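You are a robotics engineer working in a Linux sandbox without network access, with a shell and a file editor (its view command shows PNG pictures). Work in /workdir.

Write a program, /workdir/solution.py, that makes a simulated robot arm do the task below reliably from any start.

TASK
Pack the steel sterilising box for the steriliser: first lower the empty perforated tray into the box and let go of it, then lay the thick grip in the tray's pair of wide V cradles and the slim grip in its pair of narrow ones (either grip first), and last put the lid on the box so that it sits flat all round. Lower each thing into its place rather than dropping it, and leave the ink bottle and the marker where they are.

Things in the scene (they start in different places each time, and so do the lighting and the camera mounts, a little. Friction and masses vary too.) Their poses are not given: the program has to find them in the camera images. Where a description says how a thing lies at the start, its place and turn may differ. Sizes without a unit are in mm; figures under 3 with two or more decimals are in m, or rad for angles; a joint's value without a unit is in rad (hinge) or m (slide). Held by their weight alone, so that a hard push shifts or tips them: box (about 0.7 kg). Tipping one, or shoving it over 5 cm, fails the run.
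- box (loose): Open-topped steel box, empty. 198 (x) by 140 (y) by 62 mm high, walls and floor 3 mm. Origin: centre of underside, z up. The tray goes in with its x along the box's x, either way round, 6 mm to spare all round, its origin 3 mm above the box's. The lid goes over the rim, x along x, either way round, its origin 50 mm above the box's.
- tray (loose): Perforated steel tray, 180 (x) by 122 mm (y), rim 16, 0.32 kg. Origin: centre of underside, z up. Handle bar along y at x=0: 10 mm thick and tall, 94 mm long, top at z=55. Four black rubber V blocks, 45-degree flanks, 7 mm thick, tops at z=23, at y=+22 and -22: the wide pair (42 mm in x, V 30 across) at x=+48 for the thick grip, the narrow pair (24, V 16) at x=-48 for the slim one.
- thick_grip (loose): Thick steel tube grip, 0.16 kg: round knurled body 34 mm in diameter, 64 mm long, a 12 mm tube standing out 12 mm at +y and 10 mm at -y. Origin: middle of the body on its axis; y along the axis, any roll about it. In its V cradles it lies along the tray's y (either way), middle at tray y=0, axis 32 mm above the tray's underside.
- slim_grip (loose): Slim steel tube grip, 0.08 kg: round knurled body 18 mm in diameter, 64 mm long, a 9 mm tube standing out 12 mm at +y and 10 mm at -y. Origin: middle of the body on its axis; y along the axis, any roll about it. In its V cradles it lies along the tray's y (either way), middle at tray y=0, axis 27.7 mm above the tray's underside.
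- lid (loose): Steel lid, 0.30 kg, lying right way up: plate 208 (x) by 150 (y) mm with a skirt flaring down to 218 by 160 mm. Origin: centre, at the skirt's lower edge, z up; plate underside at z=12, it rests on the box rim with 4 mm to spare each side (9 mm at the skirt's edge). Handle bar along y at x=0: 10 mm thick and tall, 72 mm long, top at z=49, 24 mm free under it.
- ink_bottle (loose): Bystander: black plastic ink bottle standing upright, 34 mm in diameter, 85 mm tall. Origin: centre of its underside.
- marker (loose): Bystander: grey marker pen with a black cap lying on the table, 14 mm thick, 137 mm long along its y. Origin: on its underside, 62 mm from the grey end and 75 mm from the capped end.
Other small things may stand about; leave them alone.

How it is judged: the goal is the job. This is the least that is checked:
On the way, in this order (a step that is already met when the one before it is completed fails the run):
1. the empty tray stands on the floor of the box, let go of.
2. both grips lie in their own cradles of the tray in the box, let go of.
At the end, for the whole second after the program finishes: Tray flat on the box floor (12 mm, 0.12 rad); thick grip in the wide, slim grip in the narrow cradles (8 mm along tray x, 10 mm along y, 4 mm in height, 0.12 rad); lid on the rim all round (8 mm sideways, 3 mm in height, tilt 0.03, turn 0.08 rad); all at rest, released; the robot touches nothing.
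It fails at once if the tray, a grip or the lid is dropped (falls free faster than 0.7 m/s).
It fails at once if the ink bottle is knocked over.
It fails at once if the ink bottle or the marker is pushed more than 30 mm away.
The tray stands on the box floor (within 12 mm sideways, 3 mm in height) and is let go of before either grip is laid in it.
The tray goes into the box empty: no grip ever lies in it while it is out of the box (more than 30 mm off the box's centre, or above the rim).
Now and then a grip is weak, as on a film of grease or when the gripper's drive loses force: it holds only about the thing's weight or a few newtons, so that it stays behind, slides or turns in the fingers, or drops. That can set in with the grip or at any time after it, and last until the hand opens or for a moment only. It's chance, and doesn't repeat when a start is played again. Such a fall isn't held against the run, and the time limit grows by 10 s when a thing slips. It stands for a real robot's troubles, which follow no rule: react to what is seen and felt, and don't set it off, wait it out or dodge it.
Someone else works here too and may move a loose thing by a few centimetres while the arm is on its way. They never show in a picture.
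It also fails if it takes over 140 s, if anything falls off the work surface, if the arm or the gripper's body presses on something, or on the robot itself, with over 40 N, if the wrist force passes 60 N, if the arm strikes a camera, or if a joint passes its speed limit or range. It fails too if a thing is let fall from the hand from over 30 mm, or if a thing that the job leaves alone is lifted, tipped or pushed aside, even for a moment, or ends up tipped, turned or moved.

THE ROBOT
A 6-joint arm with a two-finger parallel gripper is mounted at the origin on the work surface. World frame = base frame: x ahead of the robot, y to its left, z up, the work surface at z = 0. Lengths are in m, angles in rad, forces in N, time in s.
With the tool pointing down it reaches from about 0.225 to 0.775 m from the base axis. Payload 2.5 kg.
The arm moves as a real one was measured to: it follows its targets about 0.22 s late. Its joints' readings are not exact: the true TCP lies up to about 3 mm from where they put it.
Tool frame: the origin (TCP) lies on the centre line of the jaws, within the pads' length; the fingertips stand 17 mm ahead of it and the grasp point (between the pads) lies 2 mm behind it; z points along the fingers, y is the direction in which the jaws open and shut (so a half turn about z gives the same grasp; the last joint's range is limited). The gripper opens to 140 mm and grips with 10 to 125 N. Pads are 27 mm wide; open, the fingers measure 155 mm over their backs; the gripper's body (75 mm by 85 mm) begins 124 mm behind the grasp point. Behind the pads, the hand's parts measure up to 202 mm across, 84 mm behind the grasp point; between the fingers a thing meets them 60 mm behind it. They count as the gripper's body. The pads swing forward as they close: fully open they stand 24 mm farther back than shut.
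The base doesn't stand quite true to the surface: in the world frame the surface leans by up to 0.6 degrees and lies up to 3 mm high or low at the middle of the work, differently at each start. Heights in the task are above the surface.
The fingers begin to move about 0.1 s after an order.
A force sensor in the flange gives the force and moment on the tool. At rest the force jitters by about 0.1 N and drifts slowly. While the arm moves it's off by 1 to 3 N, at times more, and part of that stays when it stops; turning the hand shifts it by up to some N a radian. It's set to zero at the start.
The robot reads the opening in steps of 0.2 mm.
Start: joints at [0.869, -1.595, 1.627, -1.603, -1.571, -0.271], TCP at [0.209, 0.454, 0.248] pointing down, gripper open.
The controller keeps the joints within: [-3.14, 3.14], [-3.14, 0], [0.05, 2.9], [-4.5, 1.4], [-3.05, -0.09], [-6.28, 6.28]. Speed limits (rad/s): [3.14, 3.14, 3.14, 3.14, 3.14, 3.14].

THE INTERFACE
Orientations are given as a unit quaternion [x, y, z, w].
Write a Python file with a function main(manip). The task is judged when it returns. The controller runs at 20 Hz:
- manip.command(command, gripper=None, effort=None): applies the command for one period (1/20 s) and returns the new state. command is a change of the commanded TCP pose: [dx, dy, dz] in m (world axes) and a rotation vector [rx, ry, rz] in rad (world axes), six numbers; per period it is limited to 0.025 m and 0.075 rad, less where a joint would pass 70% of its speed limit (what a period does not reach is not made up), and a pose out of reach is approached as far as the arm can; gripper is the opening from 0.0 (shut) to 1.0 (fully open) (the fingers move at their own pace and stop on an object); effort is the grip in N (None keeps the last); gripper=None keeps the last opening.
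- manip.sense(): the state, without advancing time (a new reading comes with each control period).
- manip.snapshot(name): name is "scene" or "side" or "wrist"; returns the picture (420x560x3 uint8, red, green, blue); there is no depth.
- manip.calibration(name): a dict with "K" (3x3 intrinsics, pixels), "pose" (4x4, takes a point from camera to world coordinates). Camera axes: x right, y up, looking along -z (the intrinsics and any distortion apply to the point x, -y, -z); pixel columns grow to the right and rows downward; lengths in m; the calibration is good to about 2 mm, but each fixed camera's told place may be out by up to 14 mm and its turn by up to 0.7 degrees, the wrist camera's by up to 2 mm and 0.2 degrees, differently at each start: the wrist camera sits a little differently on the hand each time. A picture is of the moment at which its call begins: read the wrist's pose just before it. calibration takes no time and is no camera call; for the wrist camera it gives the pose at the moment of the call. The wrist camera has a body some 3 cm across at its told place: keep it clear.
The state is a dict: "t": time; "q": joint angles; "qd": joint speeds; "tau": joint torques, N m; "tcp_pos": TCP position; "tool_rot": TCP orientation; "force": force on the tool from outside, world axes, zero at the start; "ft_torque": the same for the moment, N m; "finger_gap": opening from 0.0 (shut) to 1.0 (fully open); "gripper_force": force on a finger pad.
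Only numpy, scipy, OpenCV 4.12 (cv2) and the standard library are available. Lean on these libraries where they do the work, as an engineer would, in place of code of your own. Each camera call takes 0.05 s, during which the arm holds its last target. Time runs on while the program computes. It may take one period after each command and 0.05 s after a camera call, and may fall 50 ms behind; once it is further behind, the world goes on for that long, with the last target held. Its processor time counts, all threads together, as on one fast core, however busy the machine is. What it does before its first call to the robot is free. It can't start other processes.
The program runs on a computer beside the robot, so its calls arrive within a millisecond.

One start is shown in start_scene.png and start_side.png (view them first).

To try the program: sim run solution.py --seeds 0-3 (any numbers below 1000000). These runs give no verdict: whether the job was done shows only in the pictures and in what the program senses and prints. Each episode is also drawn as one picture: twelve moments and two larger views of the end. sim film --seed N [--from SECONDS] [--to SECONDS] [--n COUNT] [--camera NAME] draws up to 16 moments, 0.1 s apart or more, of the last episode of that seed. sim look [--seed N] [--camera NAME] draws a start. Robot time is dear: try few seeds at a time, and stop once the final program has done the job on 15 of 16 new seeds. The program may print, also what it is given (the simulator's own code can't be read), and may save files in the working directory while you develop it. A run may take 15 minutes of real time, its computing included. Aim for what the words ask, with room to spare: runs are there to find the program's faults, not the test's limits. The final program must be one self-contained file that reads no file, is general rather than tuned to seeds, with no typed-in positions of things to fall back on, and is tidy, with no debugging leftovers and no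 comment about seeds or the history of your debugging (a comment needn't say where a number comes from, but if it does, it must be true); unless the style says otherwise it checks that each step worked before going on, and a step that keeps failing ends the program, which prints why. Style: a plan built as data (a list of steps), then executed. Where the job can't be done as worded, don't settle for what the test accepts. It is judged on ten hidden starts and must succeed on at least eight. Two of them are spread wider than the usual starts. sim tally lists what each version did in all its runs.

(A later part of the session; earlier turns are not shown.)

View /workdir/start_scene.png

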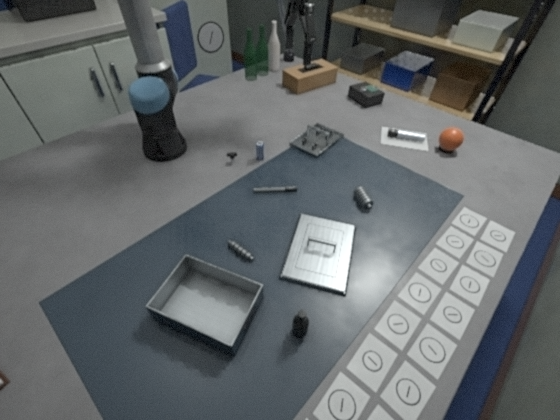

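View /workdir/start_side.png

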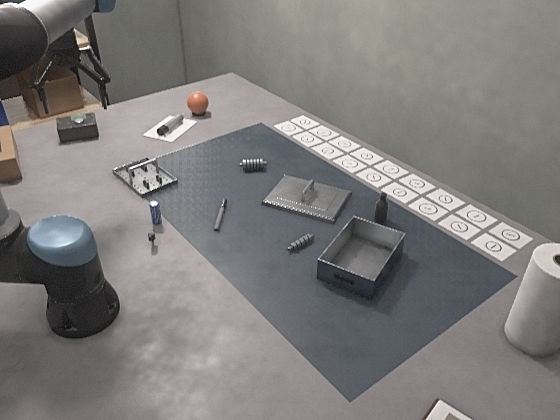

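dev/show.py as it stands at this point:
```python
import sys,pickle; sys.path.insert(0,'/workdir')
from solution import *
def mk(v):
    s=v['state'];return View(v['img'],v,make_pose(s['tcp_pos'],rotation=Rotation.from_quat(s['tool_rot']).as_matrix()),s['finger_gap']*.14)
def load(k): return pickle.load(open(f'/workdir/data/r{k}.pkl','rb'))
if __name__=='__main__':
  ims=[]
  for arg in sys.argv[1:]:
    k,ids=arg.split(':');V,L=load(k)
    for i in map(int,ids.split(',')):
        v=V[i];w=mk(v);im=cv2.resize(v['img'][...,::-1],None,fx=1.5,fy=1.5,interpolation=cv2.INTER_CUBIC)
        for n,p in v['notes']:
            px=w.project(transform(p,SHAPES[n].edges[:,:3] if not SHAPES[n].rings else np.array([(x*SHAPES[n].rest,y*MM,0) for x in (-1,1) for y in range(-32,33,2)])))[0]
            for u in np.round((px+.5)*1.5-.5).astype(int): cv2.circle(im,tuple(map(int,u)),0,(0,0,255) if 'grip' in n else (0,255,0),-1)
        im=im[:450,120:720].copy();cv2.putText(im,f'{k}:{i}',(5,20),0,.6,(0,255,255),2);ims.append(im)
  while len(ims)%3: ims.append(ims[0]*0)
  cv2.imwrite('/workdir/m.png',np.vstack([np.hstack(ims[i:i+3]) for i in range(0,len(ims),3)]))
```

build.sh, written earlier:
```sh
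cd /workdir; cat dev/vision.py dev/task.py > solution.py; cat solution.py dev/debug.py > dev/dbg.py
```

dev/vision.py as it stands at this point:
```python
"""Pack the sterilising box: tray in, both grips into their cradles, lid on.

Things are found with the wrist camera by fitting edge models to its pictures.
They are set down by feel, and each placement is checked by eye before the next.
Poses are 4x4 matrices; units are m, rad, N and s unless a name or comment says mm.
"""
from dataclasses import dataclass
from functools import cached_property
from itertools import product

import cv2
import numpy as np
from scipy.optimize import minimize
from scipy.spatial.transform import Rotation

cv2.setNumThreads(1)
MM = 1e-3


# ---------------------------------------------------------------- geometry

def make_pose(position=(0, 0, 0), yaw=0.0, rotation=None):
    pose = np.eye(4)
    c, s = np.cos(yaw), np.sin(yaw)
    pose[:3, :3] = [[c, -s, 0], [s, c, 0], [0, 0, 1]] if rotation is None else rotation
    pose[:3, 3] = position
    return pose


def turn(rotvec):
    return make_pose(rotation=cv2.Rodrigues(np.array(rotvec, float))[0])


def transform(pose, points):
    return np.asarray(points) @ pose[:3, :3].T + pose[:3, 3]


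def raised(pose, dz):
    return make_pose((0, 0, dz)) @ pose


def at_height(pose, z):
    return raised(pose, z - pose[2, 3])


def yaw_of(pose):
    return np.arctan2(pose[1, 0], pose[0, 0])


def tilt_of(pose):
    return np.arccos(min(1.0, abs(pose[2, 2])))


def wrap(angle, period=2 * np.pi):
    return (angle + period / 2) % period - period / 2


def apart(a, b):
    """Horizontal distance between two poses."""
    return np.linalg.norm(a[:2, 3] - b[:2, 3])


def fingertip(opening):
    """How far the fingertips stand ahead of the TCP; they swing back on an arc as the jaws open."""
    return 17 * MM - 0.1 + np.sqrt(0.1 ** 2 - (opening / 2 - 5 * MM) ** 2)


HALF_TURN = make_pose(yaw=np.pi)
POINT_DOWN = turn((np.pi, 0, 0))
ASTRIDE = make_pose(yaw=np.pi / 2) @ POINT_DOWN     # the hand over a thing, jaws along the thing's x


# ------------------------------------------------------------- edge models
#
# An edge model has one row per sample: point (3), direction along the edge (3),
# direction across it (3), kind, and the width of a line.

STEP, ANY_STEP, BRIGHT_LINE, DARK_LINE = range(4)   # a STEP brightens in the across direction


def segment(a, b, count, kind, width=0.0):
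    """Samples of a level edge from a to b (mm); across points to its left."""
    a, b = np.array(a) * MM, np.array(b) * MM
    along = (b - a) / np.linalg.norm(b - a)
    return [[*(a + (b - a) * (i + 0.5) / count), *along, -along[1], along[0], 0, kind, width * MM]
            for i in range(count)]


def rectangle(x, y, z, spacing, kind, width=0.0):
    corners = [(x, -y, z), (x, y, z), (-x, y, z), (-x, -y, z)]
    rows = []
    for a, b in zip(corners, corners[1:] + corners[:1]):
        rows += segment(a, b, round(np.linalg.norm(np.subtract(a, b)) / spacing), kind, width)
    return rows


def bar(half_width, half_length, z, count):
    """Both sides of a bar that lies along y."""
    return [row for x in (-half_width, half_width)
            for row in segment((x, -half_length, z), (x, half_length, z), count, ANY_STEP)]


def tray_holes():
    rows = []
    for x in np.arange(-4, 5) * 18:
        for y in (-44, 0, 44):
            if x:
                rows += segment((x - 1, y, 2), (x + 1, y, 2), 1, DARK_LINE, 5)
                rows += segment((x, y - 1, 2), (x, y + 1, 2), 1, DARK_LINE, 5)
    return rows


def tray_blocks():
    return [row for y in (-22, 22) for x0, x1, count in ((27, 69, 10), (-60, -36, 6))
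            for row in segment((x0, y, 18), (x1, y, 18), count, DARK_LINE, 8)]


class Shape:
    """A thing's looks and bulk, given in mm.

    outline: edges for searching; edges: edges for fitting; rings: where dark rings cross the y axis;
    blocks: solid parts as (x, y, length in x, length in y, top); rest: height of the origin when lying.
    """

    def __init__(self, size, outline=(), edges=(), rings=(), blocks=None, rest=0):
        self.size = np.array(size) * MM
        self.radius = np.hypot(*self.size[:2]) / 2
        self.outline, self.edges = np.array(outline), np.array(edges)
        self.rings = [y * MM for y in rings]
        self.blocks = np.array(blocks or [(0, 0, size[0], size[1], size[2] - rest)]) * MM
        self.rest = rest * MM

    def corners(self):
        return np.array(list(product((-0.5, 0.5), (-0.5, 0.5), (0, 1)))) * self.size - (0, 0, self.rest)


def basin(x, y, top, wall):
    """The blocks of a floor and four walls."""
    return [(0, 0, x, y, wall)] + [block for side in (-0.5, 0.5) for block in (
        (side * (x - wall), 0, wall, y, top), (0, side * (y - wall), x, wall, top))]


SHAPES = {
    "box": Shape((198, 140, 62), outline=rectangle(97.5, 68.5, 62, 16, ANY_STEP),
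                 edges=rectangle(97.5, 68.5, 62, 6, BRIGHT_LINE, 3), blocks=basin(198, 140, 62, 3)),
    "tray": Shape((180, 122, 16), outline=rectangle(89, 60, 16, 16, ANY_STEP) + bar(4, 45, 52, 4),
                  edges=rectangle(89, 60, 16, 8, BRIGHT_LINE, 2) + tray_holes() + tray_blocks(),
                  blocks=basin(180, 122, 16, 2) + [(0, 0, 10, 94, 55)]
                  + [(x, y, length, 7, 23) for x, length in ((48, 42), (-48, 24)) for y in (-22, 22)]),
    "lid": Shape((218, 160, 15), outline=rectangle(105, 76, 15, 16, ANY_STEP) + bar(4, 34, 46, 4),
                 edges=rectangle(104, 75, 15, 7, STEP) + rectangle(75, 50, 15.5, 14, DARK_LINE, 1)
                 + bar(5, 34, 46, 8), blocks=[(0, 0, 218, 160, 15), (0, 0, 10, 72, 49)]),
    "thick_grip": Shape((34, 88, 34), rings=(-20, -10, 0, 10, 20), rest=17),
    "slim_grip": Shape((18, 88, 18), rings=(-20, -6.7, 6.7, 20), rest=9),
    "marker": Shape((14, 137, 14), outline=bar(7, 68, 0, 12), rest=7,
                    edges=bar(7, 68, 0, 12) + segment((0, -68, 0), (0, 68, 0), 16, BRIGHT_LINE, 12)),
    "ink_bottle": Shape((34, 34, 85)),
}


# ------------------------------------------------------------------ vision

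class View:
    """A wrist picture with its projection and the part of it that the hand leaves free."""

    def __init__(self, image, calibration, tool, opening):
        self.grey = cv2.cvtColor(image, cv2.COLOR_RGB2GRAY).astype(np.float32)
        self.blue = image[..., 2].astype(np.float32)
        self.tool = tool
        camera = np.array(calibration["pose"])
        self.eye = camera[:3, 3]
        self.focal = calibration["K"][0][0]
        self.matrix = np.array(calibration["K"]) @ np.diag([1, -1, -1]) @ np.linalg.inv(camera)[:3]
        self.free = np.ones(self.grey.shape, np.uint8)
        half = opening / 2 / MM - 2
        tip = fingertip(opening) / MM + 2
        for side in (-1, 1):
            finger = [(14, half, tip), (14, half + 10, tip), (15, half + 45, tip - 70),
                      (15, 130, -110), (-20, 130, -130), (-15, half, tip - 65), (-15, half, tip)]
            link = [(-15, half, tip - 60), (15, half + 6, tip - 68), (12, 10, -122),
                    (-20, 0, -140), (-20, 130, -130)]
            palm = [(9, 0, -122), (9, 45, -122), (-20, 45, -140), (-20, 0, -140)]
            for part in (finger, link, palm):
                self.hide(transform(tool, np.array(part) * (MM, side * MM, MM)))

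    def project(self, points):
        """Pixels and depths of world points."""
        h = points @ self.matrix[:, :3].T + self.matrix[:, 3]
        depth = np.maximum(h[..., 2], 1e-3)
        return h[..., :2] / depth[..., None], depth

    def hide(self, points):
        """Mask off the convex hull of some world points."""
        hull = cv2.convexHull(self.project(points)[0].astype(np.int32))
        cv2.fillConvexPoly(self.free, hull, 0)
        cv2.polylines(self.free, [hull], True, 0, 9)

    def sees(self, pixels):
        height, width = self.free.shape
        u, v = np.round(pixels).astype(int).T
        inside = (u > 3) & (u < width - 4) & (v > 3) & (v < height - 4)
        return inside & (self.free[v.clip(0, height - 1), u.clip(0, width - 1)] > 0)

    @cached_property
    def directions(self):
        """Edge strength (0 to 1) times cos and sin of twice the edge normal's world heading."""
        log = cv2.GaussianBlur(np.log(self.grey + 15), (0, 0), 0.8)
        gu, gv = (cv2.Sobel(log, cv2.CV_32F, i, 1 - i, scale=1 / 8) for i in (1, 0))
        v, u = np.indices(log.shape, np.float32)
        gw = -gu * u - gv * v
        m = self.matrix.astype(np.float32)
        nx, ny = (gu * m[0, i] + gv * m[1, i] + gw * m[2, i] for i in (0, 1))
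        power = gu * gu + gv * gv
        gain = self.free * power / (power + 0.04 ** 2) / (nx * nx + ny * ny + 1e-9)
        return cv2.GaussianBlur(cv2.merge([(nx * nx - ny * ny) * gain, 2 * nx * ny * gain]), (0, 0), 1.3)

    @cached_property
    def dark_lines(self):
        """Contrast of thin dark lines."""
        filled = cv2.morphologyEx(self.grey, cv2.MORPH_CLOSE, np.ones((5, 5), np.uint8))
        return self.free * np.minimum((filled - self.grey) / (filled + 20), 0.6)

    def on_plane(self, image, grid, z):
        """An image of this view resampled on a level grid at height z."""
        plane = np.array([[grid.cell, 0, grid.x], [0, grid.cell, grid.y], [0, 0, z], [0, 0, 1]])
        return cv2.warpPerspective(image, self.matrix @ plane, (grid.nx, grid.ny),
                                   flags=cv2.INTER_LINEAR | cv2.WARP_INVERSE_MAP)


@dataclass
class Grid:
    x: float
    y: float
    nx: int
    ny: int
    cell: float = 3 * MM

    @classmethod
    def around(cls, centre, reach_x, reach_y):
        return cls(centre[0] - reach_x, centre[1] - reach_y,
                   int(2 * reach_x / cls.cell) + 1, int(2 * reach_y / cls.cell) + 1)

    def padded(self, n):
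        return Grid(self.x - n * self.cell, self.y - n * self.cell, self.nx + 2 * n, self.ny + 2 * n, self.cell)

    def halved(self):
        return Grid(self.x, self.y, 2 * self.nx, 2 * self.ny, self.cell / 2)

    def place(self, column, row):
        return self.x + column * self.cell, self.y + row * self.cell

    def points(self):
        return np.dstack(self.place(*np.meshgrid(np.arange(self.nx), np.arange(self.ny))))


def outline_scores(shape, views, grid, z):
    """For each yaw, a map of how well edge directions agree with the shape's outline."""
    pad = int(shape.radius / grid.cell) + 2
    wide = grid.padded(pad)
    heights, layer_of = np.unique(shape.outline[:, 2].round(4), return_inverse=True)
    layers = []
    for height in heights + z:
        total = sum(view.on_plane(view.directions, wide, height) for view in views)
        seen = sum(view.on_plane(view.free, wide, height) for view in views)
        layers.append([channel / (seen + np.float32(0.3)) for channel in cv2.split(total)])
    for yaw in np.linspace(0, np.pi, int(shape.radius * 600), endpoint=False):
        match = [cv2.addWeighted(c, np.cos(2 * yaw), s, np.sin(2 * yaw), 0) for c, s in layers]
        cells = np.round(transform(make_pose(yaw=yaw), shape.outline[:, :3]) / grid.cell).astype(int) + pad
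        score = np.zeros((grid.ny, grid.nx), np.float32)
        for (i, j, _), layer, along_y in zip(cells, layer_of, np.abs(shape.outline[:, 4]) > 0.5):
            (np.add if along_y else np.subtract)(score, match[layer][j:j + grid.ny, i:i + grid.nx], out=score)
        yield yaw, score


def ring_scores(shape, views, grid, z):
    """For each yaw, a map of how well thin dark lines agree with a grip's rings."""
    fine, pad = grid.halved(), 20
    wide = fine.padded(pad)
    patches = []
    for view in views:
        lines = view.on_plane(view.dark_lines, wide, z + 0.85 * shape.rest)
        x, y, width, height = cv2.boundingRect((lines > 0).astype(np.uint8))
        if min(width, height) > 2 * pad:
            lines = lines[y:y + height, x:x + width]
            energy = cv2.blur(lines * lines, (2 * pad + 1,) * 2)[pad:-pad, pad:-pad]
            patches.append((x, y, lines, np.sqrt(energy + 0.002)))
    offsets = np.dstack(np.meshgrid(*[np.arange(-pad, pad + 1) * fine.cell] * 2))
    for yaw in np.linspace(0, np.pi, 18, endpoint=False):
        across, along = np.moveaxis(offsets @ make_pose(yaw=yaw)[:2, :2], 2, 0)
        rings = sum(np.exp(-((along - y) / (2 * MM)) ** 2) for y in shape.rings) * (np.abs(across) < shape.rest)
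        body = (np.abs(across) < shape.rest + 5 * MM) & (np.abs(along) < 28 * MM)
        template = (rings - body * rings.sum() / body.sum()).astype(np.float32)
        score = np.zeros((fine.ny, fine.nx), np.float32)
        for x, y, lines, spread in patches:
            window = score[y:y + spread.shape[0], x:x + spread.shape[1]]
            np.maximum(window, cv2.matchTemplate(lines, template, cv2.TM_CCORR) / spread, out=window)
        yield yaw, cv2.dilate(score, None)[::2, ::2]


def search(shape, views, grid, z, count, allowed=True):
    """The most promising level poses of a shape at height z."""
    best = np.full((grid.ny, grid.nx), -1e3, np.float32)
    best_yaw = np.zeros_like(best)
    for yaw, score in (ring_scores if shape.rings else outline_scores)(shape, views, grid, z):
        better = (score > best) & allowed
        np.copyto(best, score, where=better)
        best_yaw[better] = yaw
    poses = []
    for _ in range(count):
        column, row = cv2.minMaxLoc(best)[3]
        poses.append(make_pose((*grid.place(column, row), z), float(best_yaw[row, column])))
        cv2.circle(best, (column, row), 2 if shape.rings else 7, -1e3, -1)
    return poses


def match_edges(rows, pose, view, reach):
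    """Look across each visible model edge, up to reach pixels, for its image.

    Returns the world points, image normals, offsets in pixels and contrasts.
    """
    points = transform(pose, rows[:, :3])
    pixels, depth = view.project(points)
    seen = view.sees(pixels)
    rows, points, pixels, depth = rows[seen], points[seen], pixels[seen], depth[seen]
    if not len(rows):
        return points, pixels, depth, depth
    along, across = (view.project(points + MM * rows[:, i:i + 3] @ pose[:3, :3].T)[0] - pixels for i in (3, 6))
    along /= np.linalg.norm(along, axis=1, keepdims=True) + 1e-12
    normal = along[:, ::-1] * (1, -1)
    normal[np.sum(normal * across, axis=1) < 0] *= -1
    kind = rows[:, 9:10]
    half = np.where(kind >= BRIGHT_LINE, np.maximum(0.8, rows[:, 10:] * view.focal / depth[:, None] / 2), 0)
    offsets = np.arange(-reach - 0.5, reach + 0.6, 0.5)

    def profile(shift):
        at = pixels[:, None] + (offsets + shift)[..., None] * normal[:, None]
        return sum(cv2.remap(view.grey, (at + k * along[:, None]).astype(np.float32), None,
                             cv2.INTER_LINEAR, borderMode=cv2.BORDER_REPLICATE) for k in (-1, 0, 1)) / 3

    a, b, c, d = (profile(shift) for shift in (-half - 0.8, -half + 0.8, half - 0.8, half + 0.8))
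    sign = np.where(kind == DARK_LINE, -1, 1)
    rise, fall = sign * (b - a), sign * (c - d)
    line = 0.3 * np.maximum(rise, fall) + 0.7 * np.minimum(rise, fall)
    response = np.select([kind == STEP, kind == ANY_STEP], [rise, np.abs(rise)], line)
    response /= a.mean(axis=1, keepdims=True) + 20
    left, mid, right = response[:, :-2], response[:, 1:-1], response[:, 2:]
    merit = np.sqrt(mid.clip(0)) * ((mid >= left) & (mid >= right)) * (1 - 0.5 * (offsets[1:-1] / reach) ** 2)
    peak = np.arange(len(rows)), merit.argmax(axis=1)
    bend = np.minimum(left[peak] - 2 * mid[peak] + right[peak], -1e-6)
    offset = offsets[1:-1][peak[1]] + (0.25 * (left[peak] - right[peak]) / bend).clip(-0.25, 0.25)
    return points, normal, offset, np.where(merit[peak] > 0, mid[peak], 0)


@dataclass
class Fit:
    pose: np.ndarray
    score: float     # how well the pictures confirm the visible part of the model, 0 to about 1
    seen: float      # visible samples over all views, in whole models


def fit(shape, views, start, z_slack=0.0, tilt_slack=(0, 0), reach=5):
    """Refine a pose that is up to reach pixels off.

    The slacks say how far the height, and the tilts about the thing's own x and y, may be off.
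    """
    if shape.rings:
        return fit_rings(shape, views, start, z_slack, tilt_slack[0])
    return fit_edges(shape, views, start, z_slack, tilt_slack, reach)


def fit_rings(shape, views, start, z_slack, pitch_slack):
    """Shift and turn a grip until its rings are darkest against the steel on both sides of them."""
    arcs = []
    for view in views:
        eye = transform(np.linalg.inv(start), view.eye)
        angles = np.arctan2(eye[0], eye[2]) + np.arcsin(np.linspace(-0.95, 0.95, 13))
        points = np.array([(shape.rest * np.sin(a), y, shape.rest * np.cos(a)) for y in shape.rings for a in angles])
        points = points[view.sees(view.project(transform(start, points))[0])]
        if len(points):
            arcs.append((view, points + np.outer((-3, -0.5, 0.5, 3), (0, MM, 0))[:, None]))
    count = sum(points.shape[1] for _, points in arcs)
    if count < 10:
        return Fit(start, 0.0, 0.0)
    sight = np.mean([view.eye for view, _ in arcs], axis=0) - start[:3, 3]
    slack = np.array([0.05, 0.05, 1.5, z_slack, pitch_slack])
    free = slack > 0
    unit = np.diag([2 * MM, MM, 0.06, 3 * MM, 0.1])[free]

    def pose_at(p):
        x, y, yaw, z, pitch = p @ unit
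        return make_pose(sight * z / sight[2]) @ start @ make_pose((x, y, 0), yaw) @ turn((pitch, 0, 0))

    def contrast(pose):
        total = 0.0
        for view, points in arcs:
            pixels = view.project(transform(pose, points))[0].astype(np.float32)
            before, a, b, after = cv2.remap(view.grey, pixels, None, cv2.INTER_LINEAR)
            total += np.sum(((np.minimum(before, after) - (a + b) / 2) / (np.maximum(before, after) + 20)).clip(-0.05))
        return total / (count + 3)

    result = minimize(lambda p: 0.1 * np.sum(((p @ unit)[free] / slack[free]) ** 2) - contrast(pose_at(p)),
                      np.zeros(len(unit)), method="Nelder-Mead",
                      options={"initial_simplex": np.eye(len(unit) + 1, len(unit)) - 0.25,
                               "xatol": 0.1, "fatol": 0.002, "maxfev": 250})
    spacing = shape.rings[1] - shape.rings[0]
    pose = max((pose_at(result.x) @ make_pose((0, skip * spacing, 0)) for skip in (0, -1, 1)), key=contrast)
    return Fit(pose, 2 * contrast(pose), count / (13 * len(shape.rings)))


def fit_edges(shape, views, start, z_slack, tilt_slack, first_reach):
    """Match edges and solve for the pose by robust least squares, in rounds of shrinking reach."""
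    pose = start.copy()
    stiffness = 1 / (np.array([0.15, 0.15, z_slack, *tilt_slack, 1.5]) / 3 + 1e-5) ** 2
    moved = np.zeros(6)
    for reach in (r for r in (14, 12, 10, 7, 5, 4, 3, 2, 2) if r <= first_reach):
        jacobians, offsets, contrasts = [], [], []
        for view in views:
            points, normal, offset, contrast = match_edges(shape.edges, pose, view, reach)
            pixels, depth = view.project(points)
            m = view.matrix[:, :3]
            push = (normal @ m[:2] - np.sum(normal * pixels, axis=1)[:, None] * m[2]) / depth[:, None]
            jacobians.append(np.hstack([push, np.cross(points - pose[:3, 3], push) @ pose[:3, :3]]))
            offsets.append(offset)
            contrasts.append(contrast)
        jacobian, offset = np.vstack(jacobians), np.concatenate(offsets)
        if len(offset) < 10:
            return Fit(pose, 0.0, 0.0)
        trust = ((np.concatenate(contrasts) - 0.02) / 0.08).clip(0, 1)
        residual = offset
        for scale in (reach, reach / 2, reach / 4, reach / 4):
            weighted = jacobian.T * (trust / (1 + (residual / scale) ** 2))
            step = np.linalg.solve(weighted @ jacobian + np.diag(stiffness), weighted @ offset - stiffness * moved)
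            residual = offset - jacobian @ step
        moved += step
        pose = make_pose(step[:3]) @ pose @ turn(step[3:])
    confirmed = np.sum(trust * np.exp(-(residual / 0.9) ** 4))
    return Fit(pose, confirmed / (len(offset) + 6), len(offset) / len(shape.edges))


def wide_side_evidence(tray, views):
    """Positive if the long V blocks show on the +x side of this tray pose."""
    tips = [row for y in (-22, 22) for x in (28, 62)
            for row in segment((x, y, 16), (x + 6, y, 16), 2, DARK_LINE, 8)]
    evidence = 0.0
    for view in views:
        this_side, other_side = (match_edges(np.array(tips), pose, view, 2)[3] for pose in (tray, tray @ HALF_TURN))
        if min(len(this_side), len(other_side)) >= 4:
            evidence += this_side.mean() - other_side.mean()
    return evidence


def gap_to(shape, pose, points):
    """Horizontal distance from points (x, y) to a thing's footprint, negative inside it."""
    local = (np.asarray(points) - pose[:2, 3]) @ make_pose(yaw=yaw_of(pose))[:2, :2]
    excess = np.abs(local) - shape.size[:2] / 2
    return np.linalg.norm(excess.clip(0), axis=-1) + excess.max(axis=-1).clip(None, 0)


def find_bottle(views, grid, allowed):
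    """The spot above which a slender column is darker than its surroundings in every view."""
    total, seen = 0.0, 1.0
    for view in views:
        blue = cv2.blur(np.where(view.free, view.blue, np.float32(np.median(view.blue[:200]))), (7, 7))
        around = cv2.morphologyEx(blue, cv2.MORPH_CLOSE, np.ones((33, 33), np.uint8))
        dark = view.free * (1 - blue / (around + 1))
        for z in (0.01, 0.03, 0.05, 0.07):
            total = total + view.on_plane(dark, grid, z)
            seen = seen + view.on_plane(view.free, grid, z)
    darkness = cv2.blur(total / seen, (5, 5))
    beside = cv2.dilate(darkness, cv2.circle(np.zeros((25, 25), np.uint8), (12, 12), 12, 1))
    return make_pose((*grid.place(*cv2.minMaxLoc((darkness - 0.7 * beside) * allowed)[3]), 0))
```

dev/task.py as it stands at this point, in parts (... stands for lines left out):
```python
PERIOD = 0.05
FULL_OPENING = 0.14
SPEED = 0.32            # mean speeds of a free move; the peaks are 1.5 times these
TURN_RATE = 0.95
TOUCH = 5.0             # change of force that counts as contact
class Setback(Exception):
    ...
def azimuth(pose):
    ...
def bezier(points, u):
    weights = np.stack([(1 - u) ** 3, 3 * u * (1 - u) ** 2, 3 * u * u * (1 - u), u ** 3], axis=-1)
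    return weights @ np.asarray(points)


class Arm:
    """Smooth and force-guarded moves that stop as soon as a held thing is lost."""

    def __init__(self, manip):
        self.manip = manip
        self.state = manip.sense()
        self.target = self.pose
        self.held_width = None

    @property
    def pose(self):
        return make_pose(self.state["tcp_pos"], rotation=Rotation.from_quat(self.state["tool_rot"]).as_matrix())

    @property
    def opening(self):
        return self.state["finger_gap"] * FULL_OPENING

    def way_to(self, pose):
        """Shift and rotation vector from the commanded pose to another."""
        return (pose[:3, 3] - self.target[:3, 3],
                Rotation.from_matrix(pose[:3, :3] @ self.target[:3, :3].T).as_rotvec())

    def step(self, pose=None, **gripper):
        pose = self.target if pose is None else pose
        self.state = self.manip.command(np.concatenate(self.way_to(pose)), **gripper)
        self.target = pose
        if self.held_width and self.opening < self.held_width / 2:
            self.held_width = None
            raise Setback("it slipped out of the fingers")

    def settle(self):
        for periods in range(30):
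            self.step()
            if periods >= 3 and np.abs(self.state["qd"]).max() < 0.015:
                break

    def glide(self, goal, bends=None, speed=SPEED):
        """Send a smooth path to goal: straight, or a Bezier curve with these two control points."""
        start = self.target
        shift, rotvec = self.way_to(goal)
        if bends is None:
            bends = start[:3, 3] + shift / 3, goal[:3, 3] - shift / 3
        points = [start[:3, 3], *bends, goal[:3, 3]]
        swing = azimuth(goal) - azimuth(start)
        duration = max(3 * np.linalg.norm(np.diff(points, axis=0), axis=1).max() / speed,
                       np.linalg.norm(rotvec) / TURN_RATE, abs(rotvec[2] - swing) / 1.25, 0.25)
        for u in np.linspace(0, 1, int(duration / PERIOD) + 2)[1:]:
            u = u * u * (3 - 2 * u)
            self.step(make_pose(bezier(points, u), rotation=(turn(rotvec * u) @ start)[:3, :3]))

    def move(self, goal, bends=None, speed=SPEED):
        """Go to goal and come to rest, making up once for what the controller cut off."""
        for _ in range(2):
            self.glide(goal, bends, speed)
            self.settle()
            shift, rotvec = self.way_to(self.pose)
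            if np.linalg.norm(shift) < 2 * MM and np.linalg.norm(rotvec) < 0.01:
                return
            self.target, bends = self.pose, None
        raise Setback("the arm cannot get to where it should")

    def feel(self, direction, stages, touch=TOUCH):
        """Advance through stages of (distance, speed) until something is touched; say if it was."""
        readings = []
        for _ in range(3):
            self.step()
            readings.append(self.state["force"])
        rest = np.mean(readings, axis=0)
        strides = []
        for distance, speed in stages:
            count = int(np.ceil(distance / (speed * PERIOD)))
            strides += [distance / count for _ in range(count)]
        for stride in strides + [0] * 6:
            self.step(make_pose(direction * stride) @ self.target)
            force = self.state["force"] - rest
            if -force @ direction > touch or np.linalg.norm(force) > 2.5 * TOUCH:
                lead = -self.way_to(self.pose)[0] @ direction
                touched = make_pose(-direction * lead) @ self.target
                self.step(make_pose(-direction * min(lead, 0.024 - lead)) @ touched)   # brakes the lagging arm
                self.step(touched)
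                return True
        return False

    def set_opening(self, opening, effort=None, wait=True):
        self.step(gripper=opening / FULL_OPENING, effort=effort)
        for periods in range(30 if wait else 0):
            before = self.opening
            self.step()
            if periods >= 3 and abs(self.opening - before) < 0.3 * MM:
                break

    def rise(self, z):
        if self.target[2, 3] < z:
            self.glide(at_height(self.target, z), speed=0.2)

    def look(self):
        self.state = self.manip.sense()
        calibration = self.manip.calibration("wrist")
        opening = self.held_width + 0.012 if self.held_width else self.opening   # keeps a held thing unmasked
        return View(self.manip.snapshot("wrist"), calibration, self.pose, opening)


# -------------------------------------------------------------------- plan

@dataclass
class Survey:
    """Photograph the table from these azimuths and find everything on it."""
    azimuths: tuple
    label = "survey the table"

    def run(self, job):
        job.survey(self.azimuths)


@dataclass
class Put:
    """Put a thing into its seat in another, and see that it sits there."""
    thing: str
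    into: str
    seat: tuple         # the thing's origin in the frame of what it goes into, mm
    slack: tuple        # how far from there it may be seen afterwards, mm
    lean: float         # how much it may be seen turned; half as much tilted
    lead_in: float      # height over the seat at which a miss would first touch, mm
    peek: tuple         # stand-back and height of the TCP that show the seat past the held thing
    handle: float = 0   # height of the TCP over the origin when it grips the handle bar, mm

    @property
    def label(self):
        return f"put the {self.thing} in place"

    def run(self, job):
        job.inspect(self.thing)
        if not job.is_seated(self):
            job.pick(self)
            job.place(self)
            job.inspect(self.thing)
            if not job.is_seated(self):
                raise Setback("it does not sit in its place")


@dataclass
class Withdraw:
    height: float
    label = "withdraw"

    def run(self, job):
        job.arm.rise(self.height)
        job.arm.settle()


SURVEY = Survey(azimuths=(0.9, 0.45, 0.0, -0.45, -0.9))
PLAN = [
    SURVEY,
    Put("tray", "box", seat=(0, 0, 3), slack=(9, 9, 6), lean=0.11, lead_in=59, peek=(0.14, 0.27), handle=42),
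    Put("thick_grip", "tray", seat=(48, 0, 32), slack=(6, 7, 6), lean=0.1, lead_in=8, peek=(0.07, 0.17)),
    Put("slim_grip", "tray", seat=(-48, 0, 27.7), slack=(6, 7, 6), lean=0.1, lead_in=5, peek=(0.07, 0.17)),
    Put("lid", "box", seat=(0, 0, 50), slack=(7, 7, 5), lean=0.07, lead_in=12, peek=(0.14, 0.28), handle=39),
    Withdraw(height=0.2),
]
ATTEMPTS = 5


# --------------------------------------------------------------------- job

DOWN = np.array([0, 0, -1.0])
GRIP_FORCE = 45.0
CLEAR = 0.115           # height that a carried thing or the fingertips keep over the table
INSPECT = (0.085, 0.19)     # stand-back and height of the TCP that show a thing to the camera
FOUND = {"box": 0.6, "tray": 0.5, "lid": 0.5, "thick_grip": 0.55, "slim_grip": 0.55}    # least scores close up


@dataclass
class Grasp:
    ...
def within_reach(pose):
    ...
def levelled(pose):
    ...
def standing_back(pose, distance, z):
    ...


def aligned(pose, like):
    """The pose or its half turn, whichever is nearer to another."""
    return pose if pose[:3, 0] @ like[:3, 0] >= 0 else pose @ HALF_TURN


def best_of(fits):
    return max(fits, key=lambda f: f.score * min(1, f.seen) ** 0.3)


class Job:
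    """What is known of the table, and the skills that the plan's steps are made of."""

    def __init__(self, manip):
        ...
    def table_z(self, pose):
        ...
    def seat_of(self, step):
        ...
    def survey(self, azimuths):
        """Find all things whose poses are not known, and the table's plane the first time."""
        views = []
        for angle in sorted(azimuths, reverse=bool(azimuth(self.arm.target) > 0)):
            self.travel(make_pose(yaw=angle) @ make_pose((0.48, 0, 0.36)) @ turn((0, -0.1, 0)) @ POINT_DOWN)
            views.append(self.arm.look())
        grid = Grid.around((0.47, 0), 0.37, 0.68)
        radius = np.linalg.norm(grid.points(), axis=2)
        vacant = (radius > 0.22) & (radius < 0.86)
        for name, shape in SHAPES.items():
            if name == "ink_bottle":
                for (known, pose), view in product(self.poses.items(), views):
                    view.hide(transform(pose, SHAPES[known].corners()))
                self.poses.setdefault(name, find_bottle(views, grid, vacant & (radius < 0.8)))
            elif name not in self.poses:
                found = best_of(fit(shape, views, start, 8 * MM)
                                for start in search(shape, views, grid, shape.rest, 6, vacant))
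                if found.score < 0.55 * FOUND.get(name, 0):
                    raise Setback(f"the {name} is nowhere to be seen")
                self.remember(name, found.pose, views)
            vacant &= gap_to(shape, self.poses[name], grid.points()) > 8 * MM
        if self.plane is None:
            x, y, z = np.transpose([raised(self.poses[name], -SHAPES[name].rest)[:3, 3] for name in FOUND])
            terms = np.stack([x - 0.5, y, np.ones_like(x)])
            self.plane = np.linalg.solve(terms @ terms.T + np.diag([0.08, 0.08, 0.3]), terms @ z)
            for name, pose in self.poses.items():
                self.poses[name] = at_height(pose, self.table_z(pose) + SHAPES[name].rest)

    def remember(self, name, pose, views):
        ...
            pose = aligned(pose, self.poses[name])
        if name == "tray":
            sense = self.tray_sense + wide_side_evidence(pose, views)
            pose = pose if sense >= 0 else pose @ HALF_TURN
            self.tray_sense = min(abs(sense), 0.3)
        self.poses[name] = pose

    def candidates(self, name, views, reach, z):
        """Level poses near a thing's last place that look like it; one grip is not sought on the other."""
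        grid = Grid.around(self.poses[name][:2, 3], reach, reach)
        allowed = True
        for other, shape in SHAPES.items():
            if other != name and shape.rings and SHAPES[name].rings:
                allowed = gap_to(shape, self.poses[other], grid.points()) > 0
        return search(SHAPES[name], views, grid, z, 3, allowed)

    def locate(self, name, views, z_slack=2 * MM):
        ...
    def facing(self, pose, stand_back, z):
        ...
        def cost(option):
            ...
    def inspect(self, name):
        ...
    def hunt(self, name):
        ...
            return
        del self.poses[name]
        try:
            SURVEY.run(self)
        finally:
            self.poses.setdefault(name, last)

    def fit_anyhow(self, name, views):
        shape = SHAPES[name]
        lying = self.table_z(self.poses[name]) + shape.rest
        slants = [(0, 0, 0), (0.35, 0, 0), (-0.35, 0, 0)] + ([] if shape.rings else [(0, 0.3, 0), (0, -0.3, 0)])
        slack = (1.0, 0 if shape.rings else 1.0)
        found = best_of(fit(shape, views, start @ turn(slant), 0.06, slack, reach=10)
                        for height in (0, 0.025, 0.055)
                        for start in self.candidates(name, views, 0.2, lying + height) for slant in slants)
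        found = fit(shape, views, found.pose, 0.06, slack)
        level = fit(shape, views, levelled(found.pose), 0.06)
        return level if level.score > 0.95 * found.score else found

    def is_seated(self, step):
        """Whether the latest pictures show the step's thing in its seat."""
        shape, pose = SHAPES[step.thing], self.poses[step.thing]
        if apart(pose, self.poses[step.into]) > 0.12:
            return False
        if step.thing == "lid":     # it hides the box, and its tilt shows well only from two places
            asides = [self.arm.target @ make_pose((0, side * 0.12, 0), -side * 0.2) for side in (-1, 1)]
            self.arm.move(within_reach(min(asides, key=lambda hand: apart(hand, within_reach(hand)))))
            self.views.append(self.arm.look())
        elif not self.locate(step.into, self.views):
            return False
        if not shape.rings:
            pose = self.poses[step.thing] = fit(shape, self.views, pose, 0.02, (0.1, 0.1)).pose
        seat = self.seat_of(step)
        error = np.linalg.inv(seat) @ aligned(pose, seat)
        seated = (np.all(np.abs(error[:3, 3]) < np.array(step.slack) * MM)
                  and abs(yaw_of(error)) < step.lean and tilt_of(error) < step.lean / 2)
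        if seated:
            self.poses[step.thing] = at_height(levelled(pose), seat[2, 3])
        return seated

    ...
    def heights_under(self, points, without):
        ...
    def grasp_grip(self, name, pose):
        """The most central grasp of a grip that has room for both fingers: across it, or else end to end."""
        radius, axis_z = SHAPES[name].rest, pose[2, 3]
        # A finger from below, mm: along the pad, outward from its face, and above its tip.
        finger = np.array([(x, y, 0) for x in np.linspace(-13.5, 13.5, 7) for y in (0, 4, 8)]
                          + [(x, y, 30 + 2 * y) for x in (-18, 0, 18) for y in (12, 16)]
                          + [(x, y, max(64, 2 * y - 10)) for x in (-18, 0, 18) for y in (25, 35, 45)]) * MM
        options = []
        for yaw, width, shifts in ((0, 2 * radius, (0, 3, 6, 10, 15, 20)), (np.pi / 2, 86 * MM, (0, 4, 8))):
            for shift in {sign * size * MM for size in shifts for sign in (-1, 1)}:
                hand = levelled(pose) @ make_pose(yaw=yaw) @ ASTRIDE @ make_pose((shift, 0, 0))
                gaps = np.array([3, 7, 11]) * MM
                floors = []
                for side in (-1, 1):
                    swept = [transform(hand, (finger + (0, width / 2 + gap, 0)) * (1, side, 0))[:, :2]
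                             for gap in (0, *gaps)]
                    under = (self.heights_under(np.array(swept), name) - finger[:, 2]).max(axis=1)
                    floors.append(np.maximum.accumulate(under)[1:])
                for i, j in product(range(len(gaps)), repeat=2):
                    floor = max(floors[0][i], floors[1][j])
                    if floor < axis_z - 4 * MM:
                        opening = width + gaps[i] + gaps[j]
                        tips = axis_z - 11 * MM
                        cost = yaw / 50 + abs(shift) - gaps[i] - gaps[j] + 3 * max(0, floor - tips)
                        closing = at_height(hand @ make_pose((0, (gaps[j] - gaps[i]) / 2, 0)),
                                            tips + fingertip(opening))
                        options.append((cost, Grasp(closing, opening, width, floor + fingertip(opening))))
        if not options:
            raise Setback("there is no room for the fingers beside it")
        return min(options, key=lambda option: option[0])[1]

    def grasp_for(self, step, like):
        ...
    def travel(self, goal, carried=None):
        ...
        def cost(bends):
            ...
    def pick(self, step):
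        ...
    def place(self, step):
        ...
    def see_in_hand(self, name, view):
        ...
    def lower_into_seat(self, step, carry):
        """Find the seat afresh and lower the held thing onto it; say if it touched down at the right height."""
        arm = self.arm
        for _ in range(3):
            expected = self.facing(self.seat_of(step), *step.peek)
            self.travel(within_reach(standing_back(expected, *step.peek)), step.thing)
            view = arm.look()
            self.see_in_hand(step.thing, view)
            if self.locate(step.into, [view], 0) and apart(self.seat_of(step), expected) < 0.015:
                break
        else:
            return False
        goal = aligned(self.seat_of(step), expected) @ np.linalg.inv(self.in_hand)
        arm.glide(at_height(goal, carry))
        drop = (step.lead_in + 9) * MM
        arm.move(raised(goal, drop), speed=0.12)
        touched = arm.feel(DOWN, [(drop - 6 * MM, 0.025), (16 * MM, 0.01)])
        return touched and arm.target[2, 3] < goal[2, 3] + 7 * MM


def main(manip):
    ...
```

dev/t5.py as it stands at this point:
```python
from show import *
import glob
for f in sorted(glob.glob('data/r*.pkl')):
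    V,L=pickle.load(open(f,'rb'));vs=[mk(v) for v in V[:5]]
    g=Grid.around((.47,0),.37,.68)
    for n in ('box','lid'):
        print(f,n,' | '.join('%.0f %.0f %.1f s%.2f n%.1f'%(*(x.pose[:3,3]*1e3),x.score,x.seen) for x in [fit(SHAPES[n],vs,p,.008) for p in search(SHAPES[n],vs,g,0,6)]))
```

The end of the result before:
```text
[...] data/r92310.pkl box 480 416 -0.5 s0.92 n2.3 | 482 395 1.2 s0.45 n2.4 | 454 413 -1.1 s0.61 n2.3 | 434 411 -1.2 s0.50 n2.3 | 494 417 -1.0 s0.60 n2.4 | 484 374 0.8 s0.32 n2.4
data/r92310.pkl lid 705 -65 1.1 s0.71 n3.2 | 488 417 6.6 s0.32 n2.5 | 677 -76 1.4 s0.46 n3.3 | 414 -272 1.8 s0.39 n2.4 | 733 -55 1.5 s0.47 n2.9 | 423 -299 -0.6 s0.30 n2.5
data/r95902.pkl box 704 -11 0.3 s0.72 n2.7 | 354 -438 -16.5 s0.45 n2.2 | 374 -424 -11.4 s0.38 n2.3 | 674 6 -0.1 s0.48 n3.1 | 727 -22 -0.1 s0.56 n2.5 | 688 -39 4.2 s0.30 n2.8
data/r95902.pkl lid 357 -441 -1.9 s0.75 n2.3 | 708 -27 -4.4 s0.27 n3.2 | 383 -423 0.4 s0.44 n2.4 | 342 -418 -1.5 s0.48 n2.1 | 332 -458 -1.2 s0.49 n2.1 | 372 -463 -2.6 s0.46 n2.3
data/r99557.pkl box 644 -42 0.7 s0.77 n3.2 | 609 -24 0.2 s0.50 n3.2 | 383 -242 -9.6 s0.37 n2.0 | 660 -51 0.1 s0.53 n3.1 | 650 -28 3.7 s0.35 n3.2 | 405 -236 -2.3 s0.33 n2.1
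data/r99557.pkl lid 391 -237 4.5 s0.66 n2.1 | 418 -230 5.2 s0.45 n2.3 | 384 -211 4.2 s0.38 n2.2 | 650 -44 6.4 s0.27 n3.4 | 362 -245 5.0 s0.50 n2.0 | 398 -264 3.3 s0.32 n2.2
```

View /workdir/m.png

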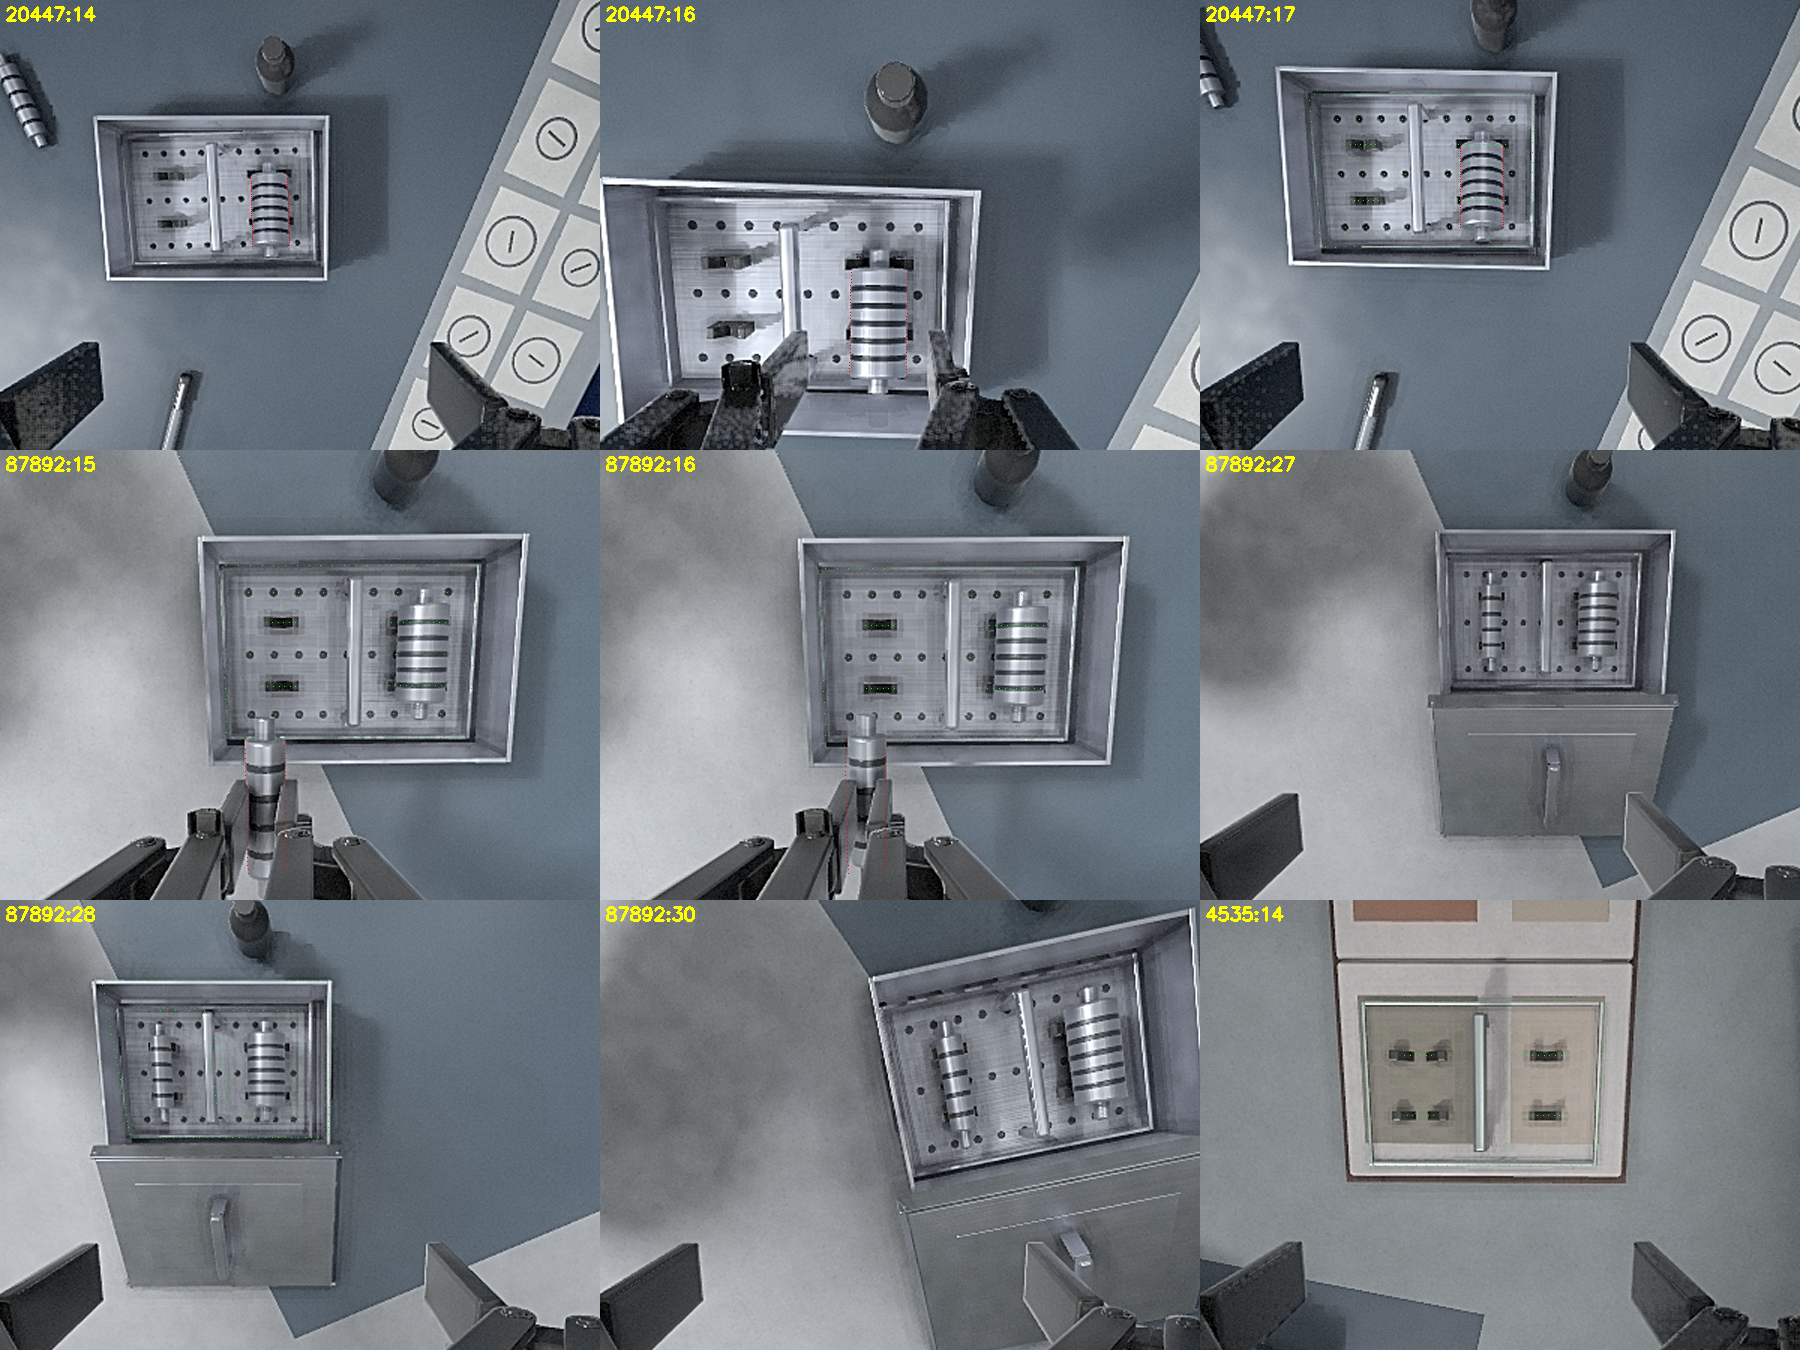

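```bash
cd /workdir; python3 - <<'E'
s=open('dev/vision.py').read()
def rep(a,b):
    global s
    assert a in s,a
    s=s.replace(a,b)
rep('''    blocks: solid parts as (x, y, length in x, length in y, top); rest: height of the origin when lying.
''','''    plain: points with no markings about them; blocks: solid parts as (x, y, length in x, length in y, top);
    rest: height of the origin when the thing lies on the table.
''')
rep("rings=(), blocks=None","rings=(), plain=(), blocks=None")
rep("        self.blocks =","        self.plain = np.reshape(plain, (-1, 3)) * MM\n        self.blocks =")
rep(" + bar(5, 34, 46, 8), blocks="," + bar(5, 34, 46, 8),\n                 plain=list(product((-60, -48, -36, 36, 48, 60), range(-36, 37, 12), [15])),\n                 blocks=")
rep('''    def on_plane(self''','''    @cached_property
    def marked(self):
        """Where there is a distinct dark line or spot nearby."""
        return cv2.dilate(cv2.blur(self.dark_lines, (2, 2)), np.ones((11, 11), np.uint8)) > 0.25

    def on_plane(self''')
rep('''    confirmed = np.sum(trust * np.exp(-(residual / 0.9) ** 4))
    return Fit(pose, confirmed / (len(offset) + 6), len''','''    confirmed = np.sum(trust * np.exp(-(residual / 0.9) ** 4)) / (len(offset) + 6)
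    return Fit(pose, confirmed * plainness(shape, views, pose), len''')
rep('''def fit_edges(''','''def plainness(shape, views, pose):
    """The share of the shape's plain points that do look plain."""
    marks = [False]
    for view in views if len(shape.plain) else ():
        pixels = view.project(transform(pose, shape.plain))[0]
        u, v = np.round(pixels[view.sees(pixels)]).astype(int).T
        marks.extend(view.marked[v, u])
    return 1 - np.mean(marks)


def fit_edges(''')
rep("def outline_scores(shape, views, grid, z):","def outline_scores(shape, views, grid, z, slant):")
rep("    heights, layer_of = np.unique(shape.outline[:, 2].round(4), return_inverse=True)\n","""    points = transform(slant, shape.outline[:, :3])
    layer_of = np.unique(points[:, 2].round(2), return_inverse=True)[1]
    heights = np.bincount(layer_of, points[:, 2]) / np.bincount(layer_of)
""")
rep("transform(make_pose(yaw=yaw), shape.outline[:, :3])","transform(make_pose(yaw=yaw), points)")
rep('''count, allowed=True):
    """The most promising level poses of a shape at height z."""''','''count, allowed=True, slant=LEVEL):
    """The most promising poses of a shape at height z, tilted by slant about its own x or y."""''')
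rep("    for yaw, score in (ring_scores if shape.rings else outline_scores)(shape, views, grid, z):\n","    maps = ring_scores(shape, views, grid, z) if shape.rings else outline_scores(shape, views, grid, z, slant)\n    for yaw, score in maps:\n")
rep("float(best_yaw[row, column])))","float(best_yaw[row, column])) @ slant)")
rep("HALF_TURN = make","LEVEL = make_pose()\nHALF_TURN = make")
open('dev/vision.py','w').write(s)

s=open('dev/task.py').read()
rep("(0.9, 0.45, 0.0, -0.45, -0.9)","(1.05, 0.7, 0.35, 0.0, -0.35, -0.7, -1.05)")
rep("GRIP_FORCE = 45.0","GRIP_FORCE = 35.0")
rep('''def best_of(fits):
    return max(fits, key=lambda f: f.score * min(1, f.seen) ** 0.3)''','''def best_of(fits, sightings=1):
    """The best fit, marking down those seen less often than wanted."""
    return max(fits, key=lambda f: f.score * min(1, f.seen / sightings) ** 0.4)''')
rep('''                found = best_of(fit(shape, views, start, 8 * MM)
                                for start in search(shape, views, grid, shape.rest, 6, vacant))
''','''                starts = search(shape, views, grid, shape.rest, 6, vacant)
                found = best_of((fit(shape, views, start, 8 * MM) for start in starts), sightings=2.5)
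''')
rep("def candidates(self, name, views, reach, z):\n        \"\"\"Level poses","def candidates(self, name, views, reach, z, slant=LEVEL):\n        \"\"\"Poses")
rep("grid, z, 3, allowed)","grid, z, 3, allowed, slant)")
a=s.index("    def fit_anyhow");b=s.index("    def is_seated")
s=s[:a]+'''    def fit_anyhow(self, name, views):
        """The best fit of a thing that lies on the table, on another thing, or leaning on one."""
        shape = SHAPES[name]
        table = self.table_z(self.poses[name])
        ways = [(height, LEVEL) for height in (0, 0.025, 0.055)]
        pitches = (0, -0.4, 0.4) if shape.rings else (0,)
        if not shape.rings:
            for axis, sign, height in product((0, 1), (-1, 1), (0.012, 0.024, 0.036, 0.048)):
                angle = sign * np.arcsin(2 * height / shape.size[1 - axis])
                ways.append((height, turn(np.eye(3)[axis] * angle)))
        slack = (1.0, 0 if shape.rings else 1.0)
        found = Fit(self.poses[name], 0.0, 0.0)
        for height, slant in ways:
            for start, pitch in product(self.candidates(name, views, 0.2, table + shape.rest + height, slant), pitches):
                trial = fit(shape, views, start @ turn((pitch, 0, 0)), 0.06, slack, reach=7)
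                if trial.pose[2, 3] > table + shape.rest - 8 * MM:
                    found = best_of((found, trial), sightings=2)
            if found.score > 0.8 and not shape.rings:
                break
        level = fit(shape, views, levelled(found.pose), 0.06)
        return level if level.score > 0.95 * found.score and tilt_of(found.pose) < 0.15 else found

'''+s[b:]
a=s.index("                for i, j in product(range(len(gaps))");b=s.index("        if not options:")
s=s[:a]+'''                axis_z = pose[2, 3] + pose[2, 1] * (hand[:2, 3] - pose[:2, 3]) @ pose[:2, 1]
                for i, j in product(range(len(gaps)), repeat=2):
                    floor, opening = max(floors[0][i], floors[1][j]), width + gaps[i] + gaps[j]
                    z = deepest = axis_z - 11 * MM + fingertip(opening)
                    if floor > pose[2, 3] - radius + 3.5 * MM:     # not a bed to feel for, but a thing to stay above
                        z = max(z, floor + 2 * MM + fingertip(width))
                    if z - fingertip(width) < axis_z - 2 * MM:
                        cost = yaw / 40 + abs(shift) / 2 - gaps[i] - gaps[j] + 3 * (z - deepest)
                        closing = at_height(hand @ make_pose((0, (gaps[j] - gaps[i]) / 2, 0)), z)
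                        options.append((cost, Grasp(closing, opening, width, floor + fingertip(opening))))
'''+s[b:]
rep("radius, axis_z = SHAPES[name].rest, pose[2, 3]","radius = SHAPES[name].rest")
rep("(0, 3, 6, 10, 15, 20)","range(0, 23, 2)")
rep("lead_in=8,","lead_in=14,");rep("lead_in=5,","lead_in=14,")
rep("        return touched and arm.target[2, 3] < goal[2, 3] + 7 * MM","""        early = 16 * MM if SHAPES[step.thing].rings else 7 * MM     # a grip can slide down the pads unseen
        return touched and arm.target[2, 3] < goal[2, 3] + early""")
open('dev/task.py','w').write(s)
E
sh dev/build.sh
cat > dev/t6.py <<'E'
from show import *
import glob,time
P=lambda f:'(%.1f %.1f %.1f y%.1f t%.1f) %.2f/%.1f'%(*(f.pose[:3,3]*1e3),np.degrees(yaw_of(f.pose))%180,np.degrees(tilt_of(f.pose)),f.score,f.seen)
J=Job.__new__(Job);J.plane=np.array([0,0,.002])
for k,i,n,xy in ((87892,28,'lid',(.315,-.34)),(4535,9,'tray',(.505,.28)),(20447,14,'thick_grip',(.7,0))):
    V,L=load(k);J.poses={n:make_pose((*xy,.2)),'slim_grip':LEVEL};t=time.time();print(P(J.fit_anyhow(n,[mk(V[i-1]),mk(V[i])])),time.time()-t)
S={}
for f in sorted(glob.glob('data/r*.pkl')):
    V,L=pickle.load(open(f,'rb'))
    for i,v in enumerate(V):
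        for n,p in v['notes']:
            if n=='lid': print(f[6:-4],i,'%.2f %.2f'%(plainness(SHAPES[n],[mk(v)],p),fit(SHAPES[n],[mk(v)],p).score),end=' | ')
E
python3 dev/t6.py
```

```text
(303.5 -364.0 30.2 y156.1 t22.5) 0.48/1.9 1.8153233528137207
(519.2 246.6 12.2 y46.3 t5.3) 0.96/2.0 0.08684897422790527
(678.9 53.4 35.7 y21.9 t11.1) 1.21/2.0 0.6023108959197998
69427 17 1.00 0.75 | 69427 18 1.00 0.88 | 69427 19 1.00 0.80 | 69427 20 1.00 0.75 | 80933 26 1.00 0.59 | 80933 27 1.00 0.86 | 80933 28 1.00 0.76 | 80933 29 1.00 0.65 | 87350 30 1.00 0.59 | 87350 31 1.00 0.69 | 87350 32 1.00 0.80 | 87350 33 1.00 0.75 | 87892 24 1.00 0.82 | 87892 25 1.00 0.80 | 87892 26 1.00 0.69 | 87892 28 0.05 0.04 | 87892 29 0.16 0.10 | 87892 31 0.60 0.34 | 87892 32 0.47 0.24 | 87892 33 0.24 0.13 | 87892 34 0.07 0.05 | 87892 35 0.19 0.10 | 87892 37 0.23 0.08 | 87892 38 0.21 0.13 | 87892 40 0.19 0.10 | 87892 41 0.19 0.12 | 87892 43 0.41 0.22 | 87892 44 0.35 0.19 | 88683 17 1.00 0.65 | 88683 18 1.00 0.68 | 88683 19 1.00 0.86 | 88683 20 1.00 0.72 | 90593 17 0.95 0.68 | 90593 18 1.00 0.65 | 90593 19 1.00 0.80 | 90593 20 1.00 0.79 | 91841 17 1.00 0.76 | 91841 18 1.00 0.79 | 91841 19 1.00 0.77 | 91841 20 1.00 0.69 | 91841 21 1.00 0.80 | 92310 18 1.00 0.73 | 92310 19 1.00 0.82 | 92310 20 1.00 0.86 | 92310 21 1.00 0.78 | 95902 17 1.00 0.71 | 95902 18 1.00 0.70 | 95902 19 1.00 0.70 | 95902 20 1.00 0.63 | 99557 17 1.00 0.76 | 99557 18 1.00 0.79 | 99557 19 1.00 0.86 | 99557 20 1.00 0.73 |
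```

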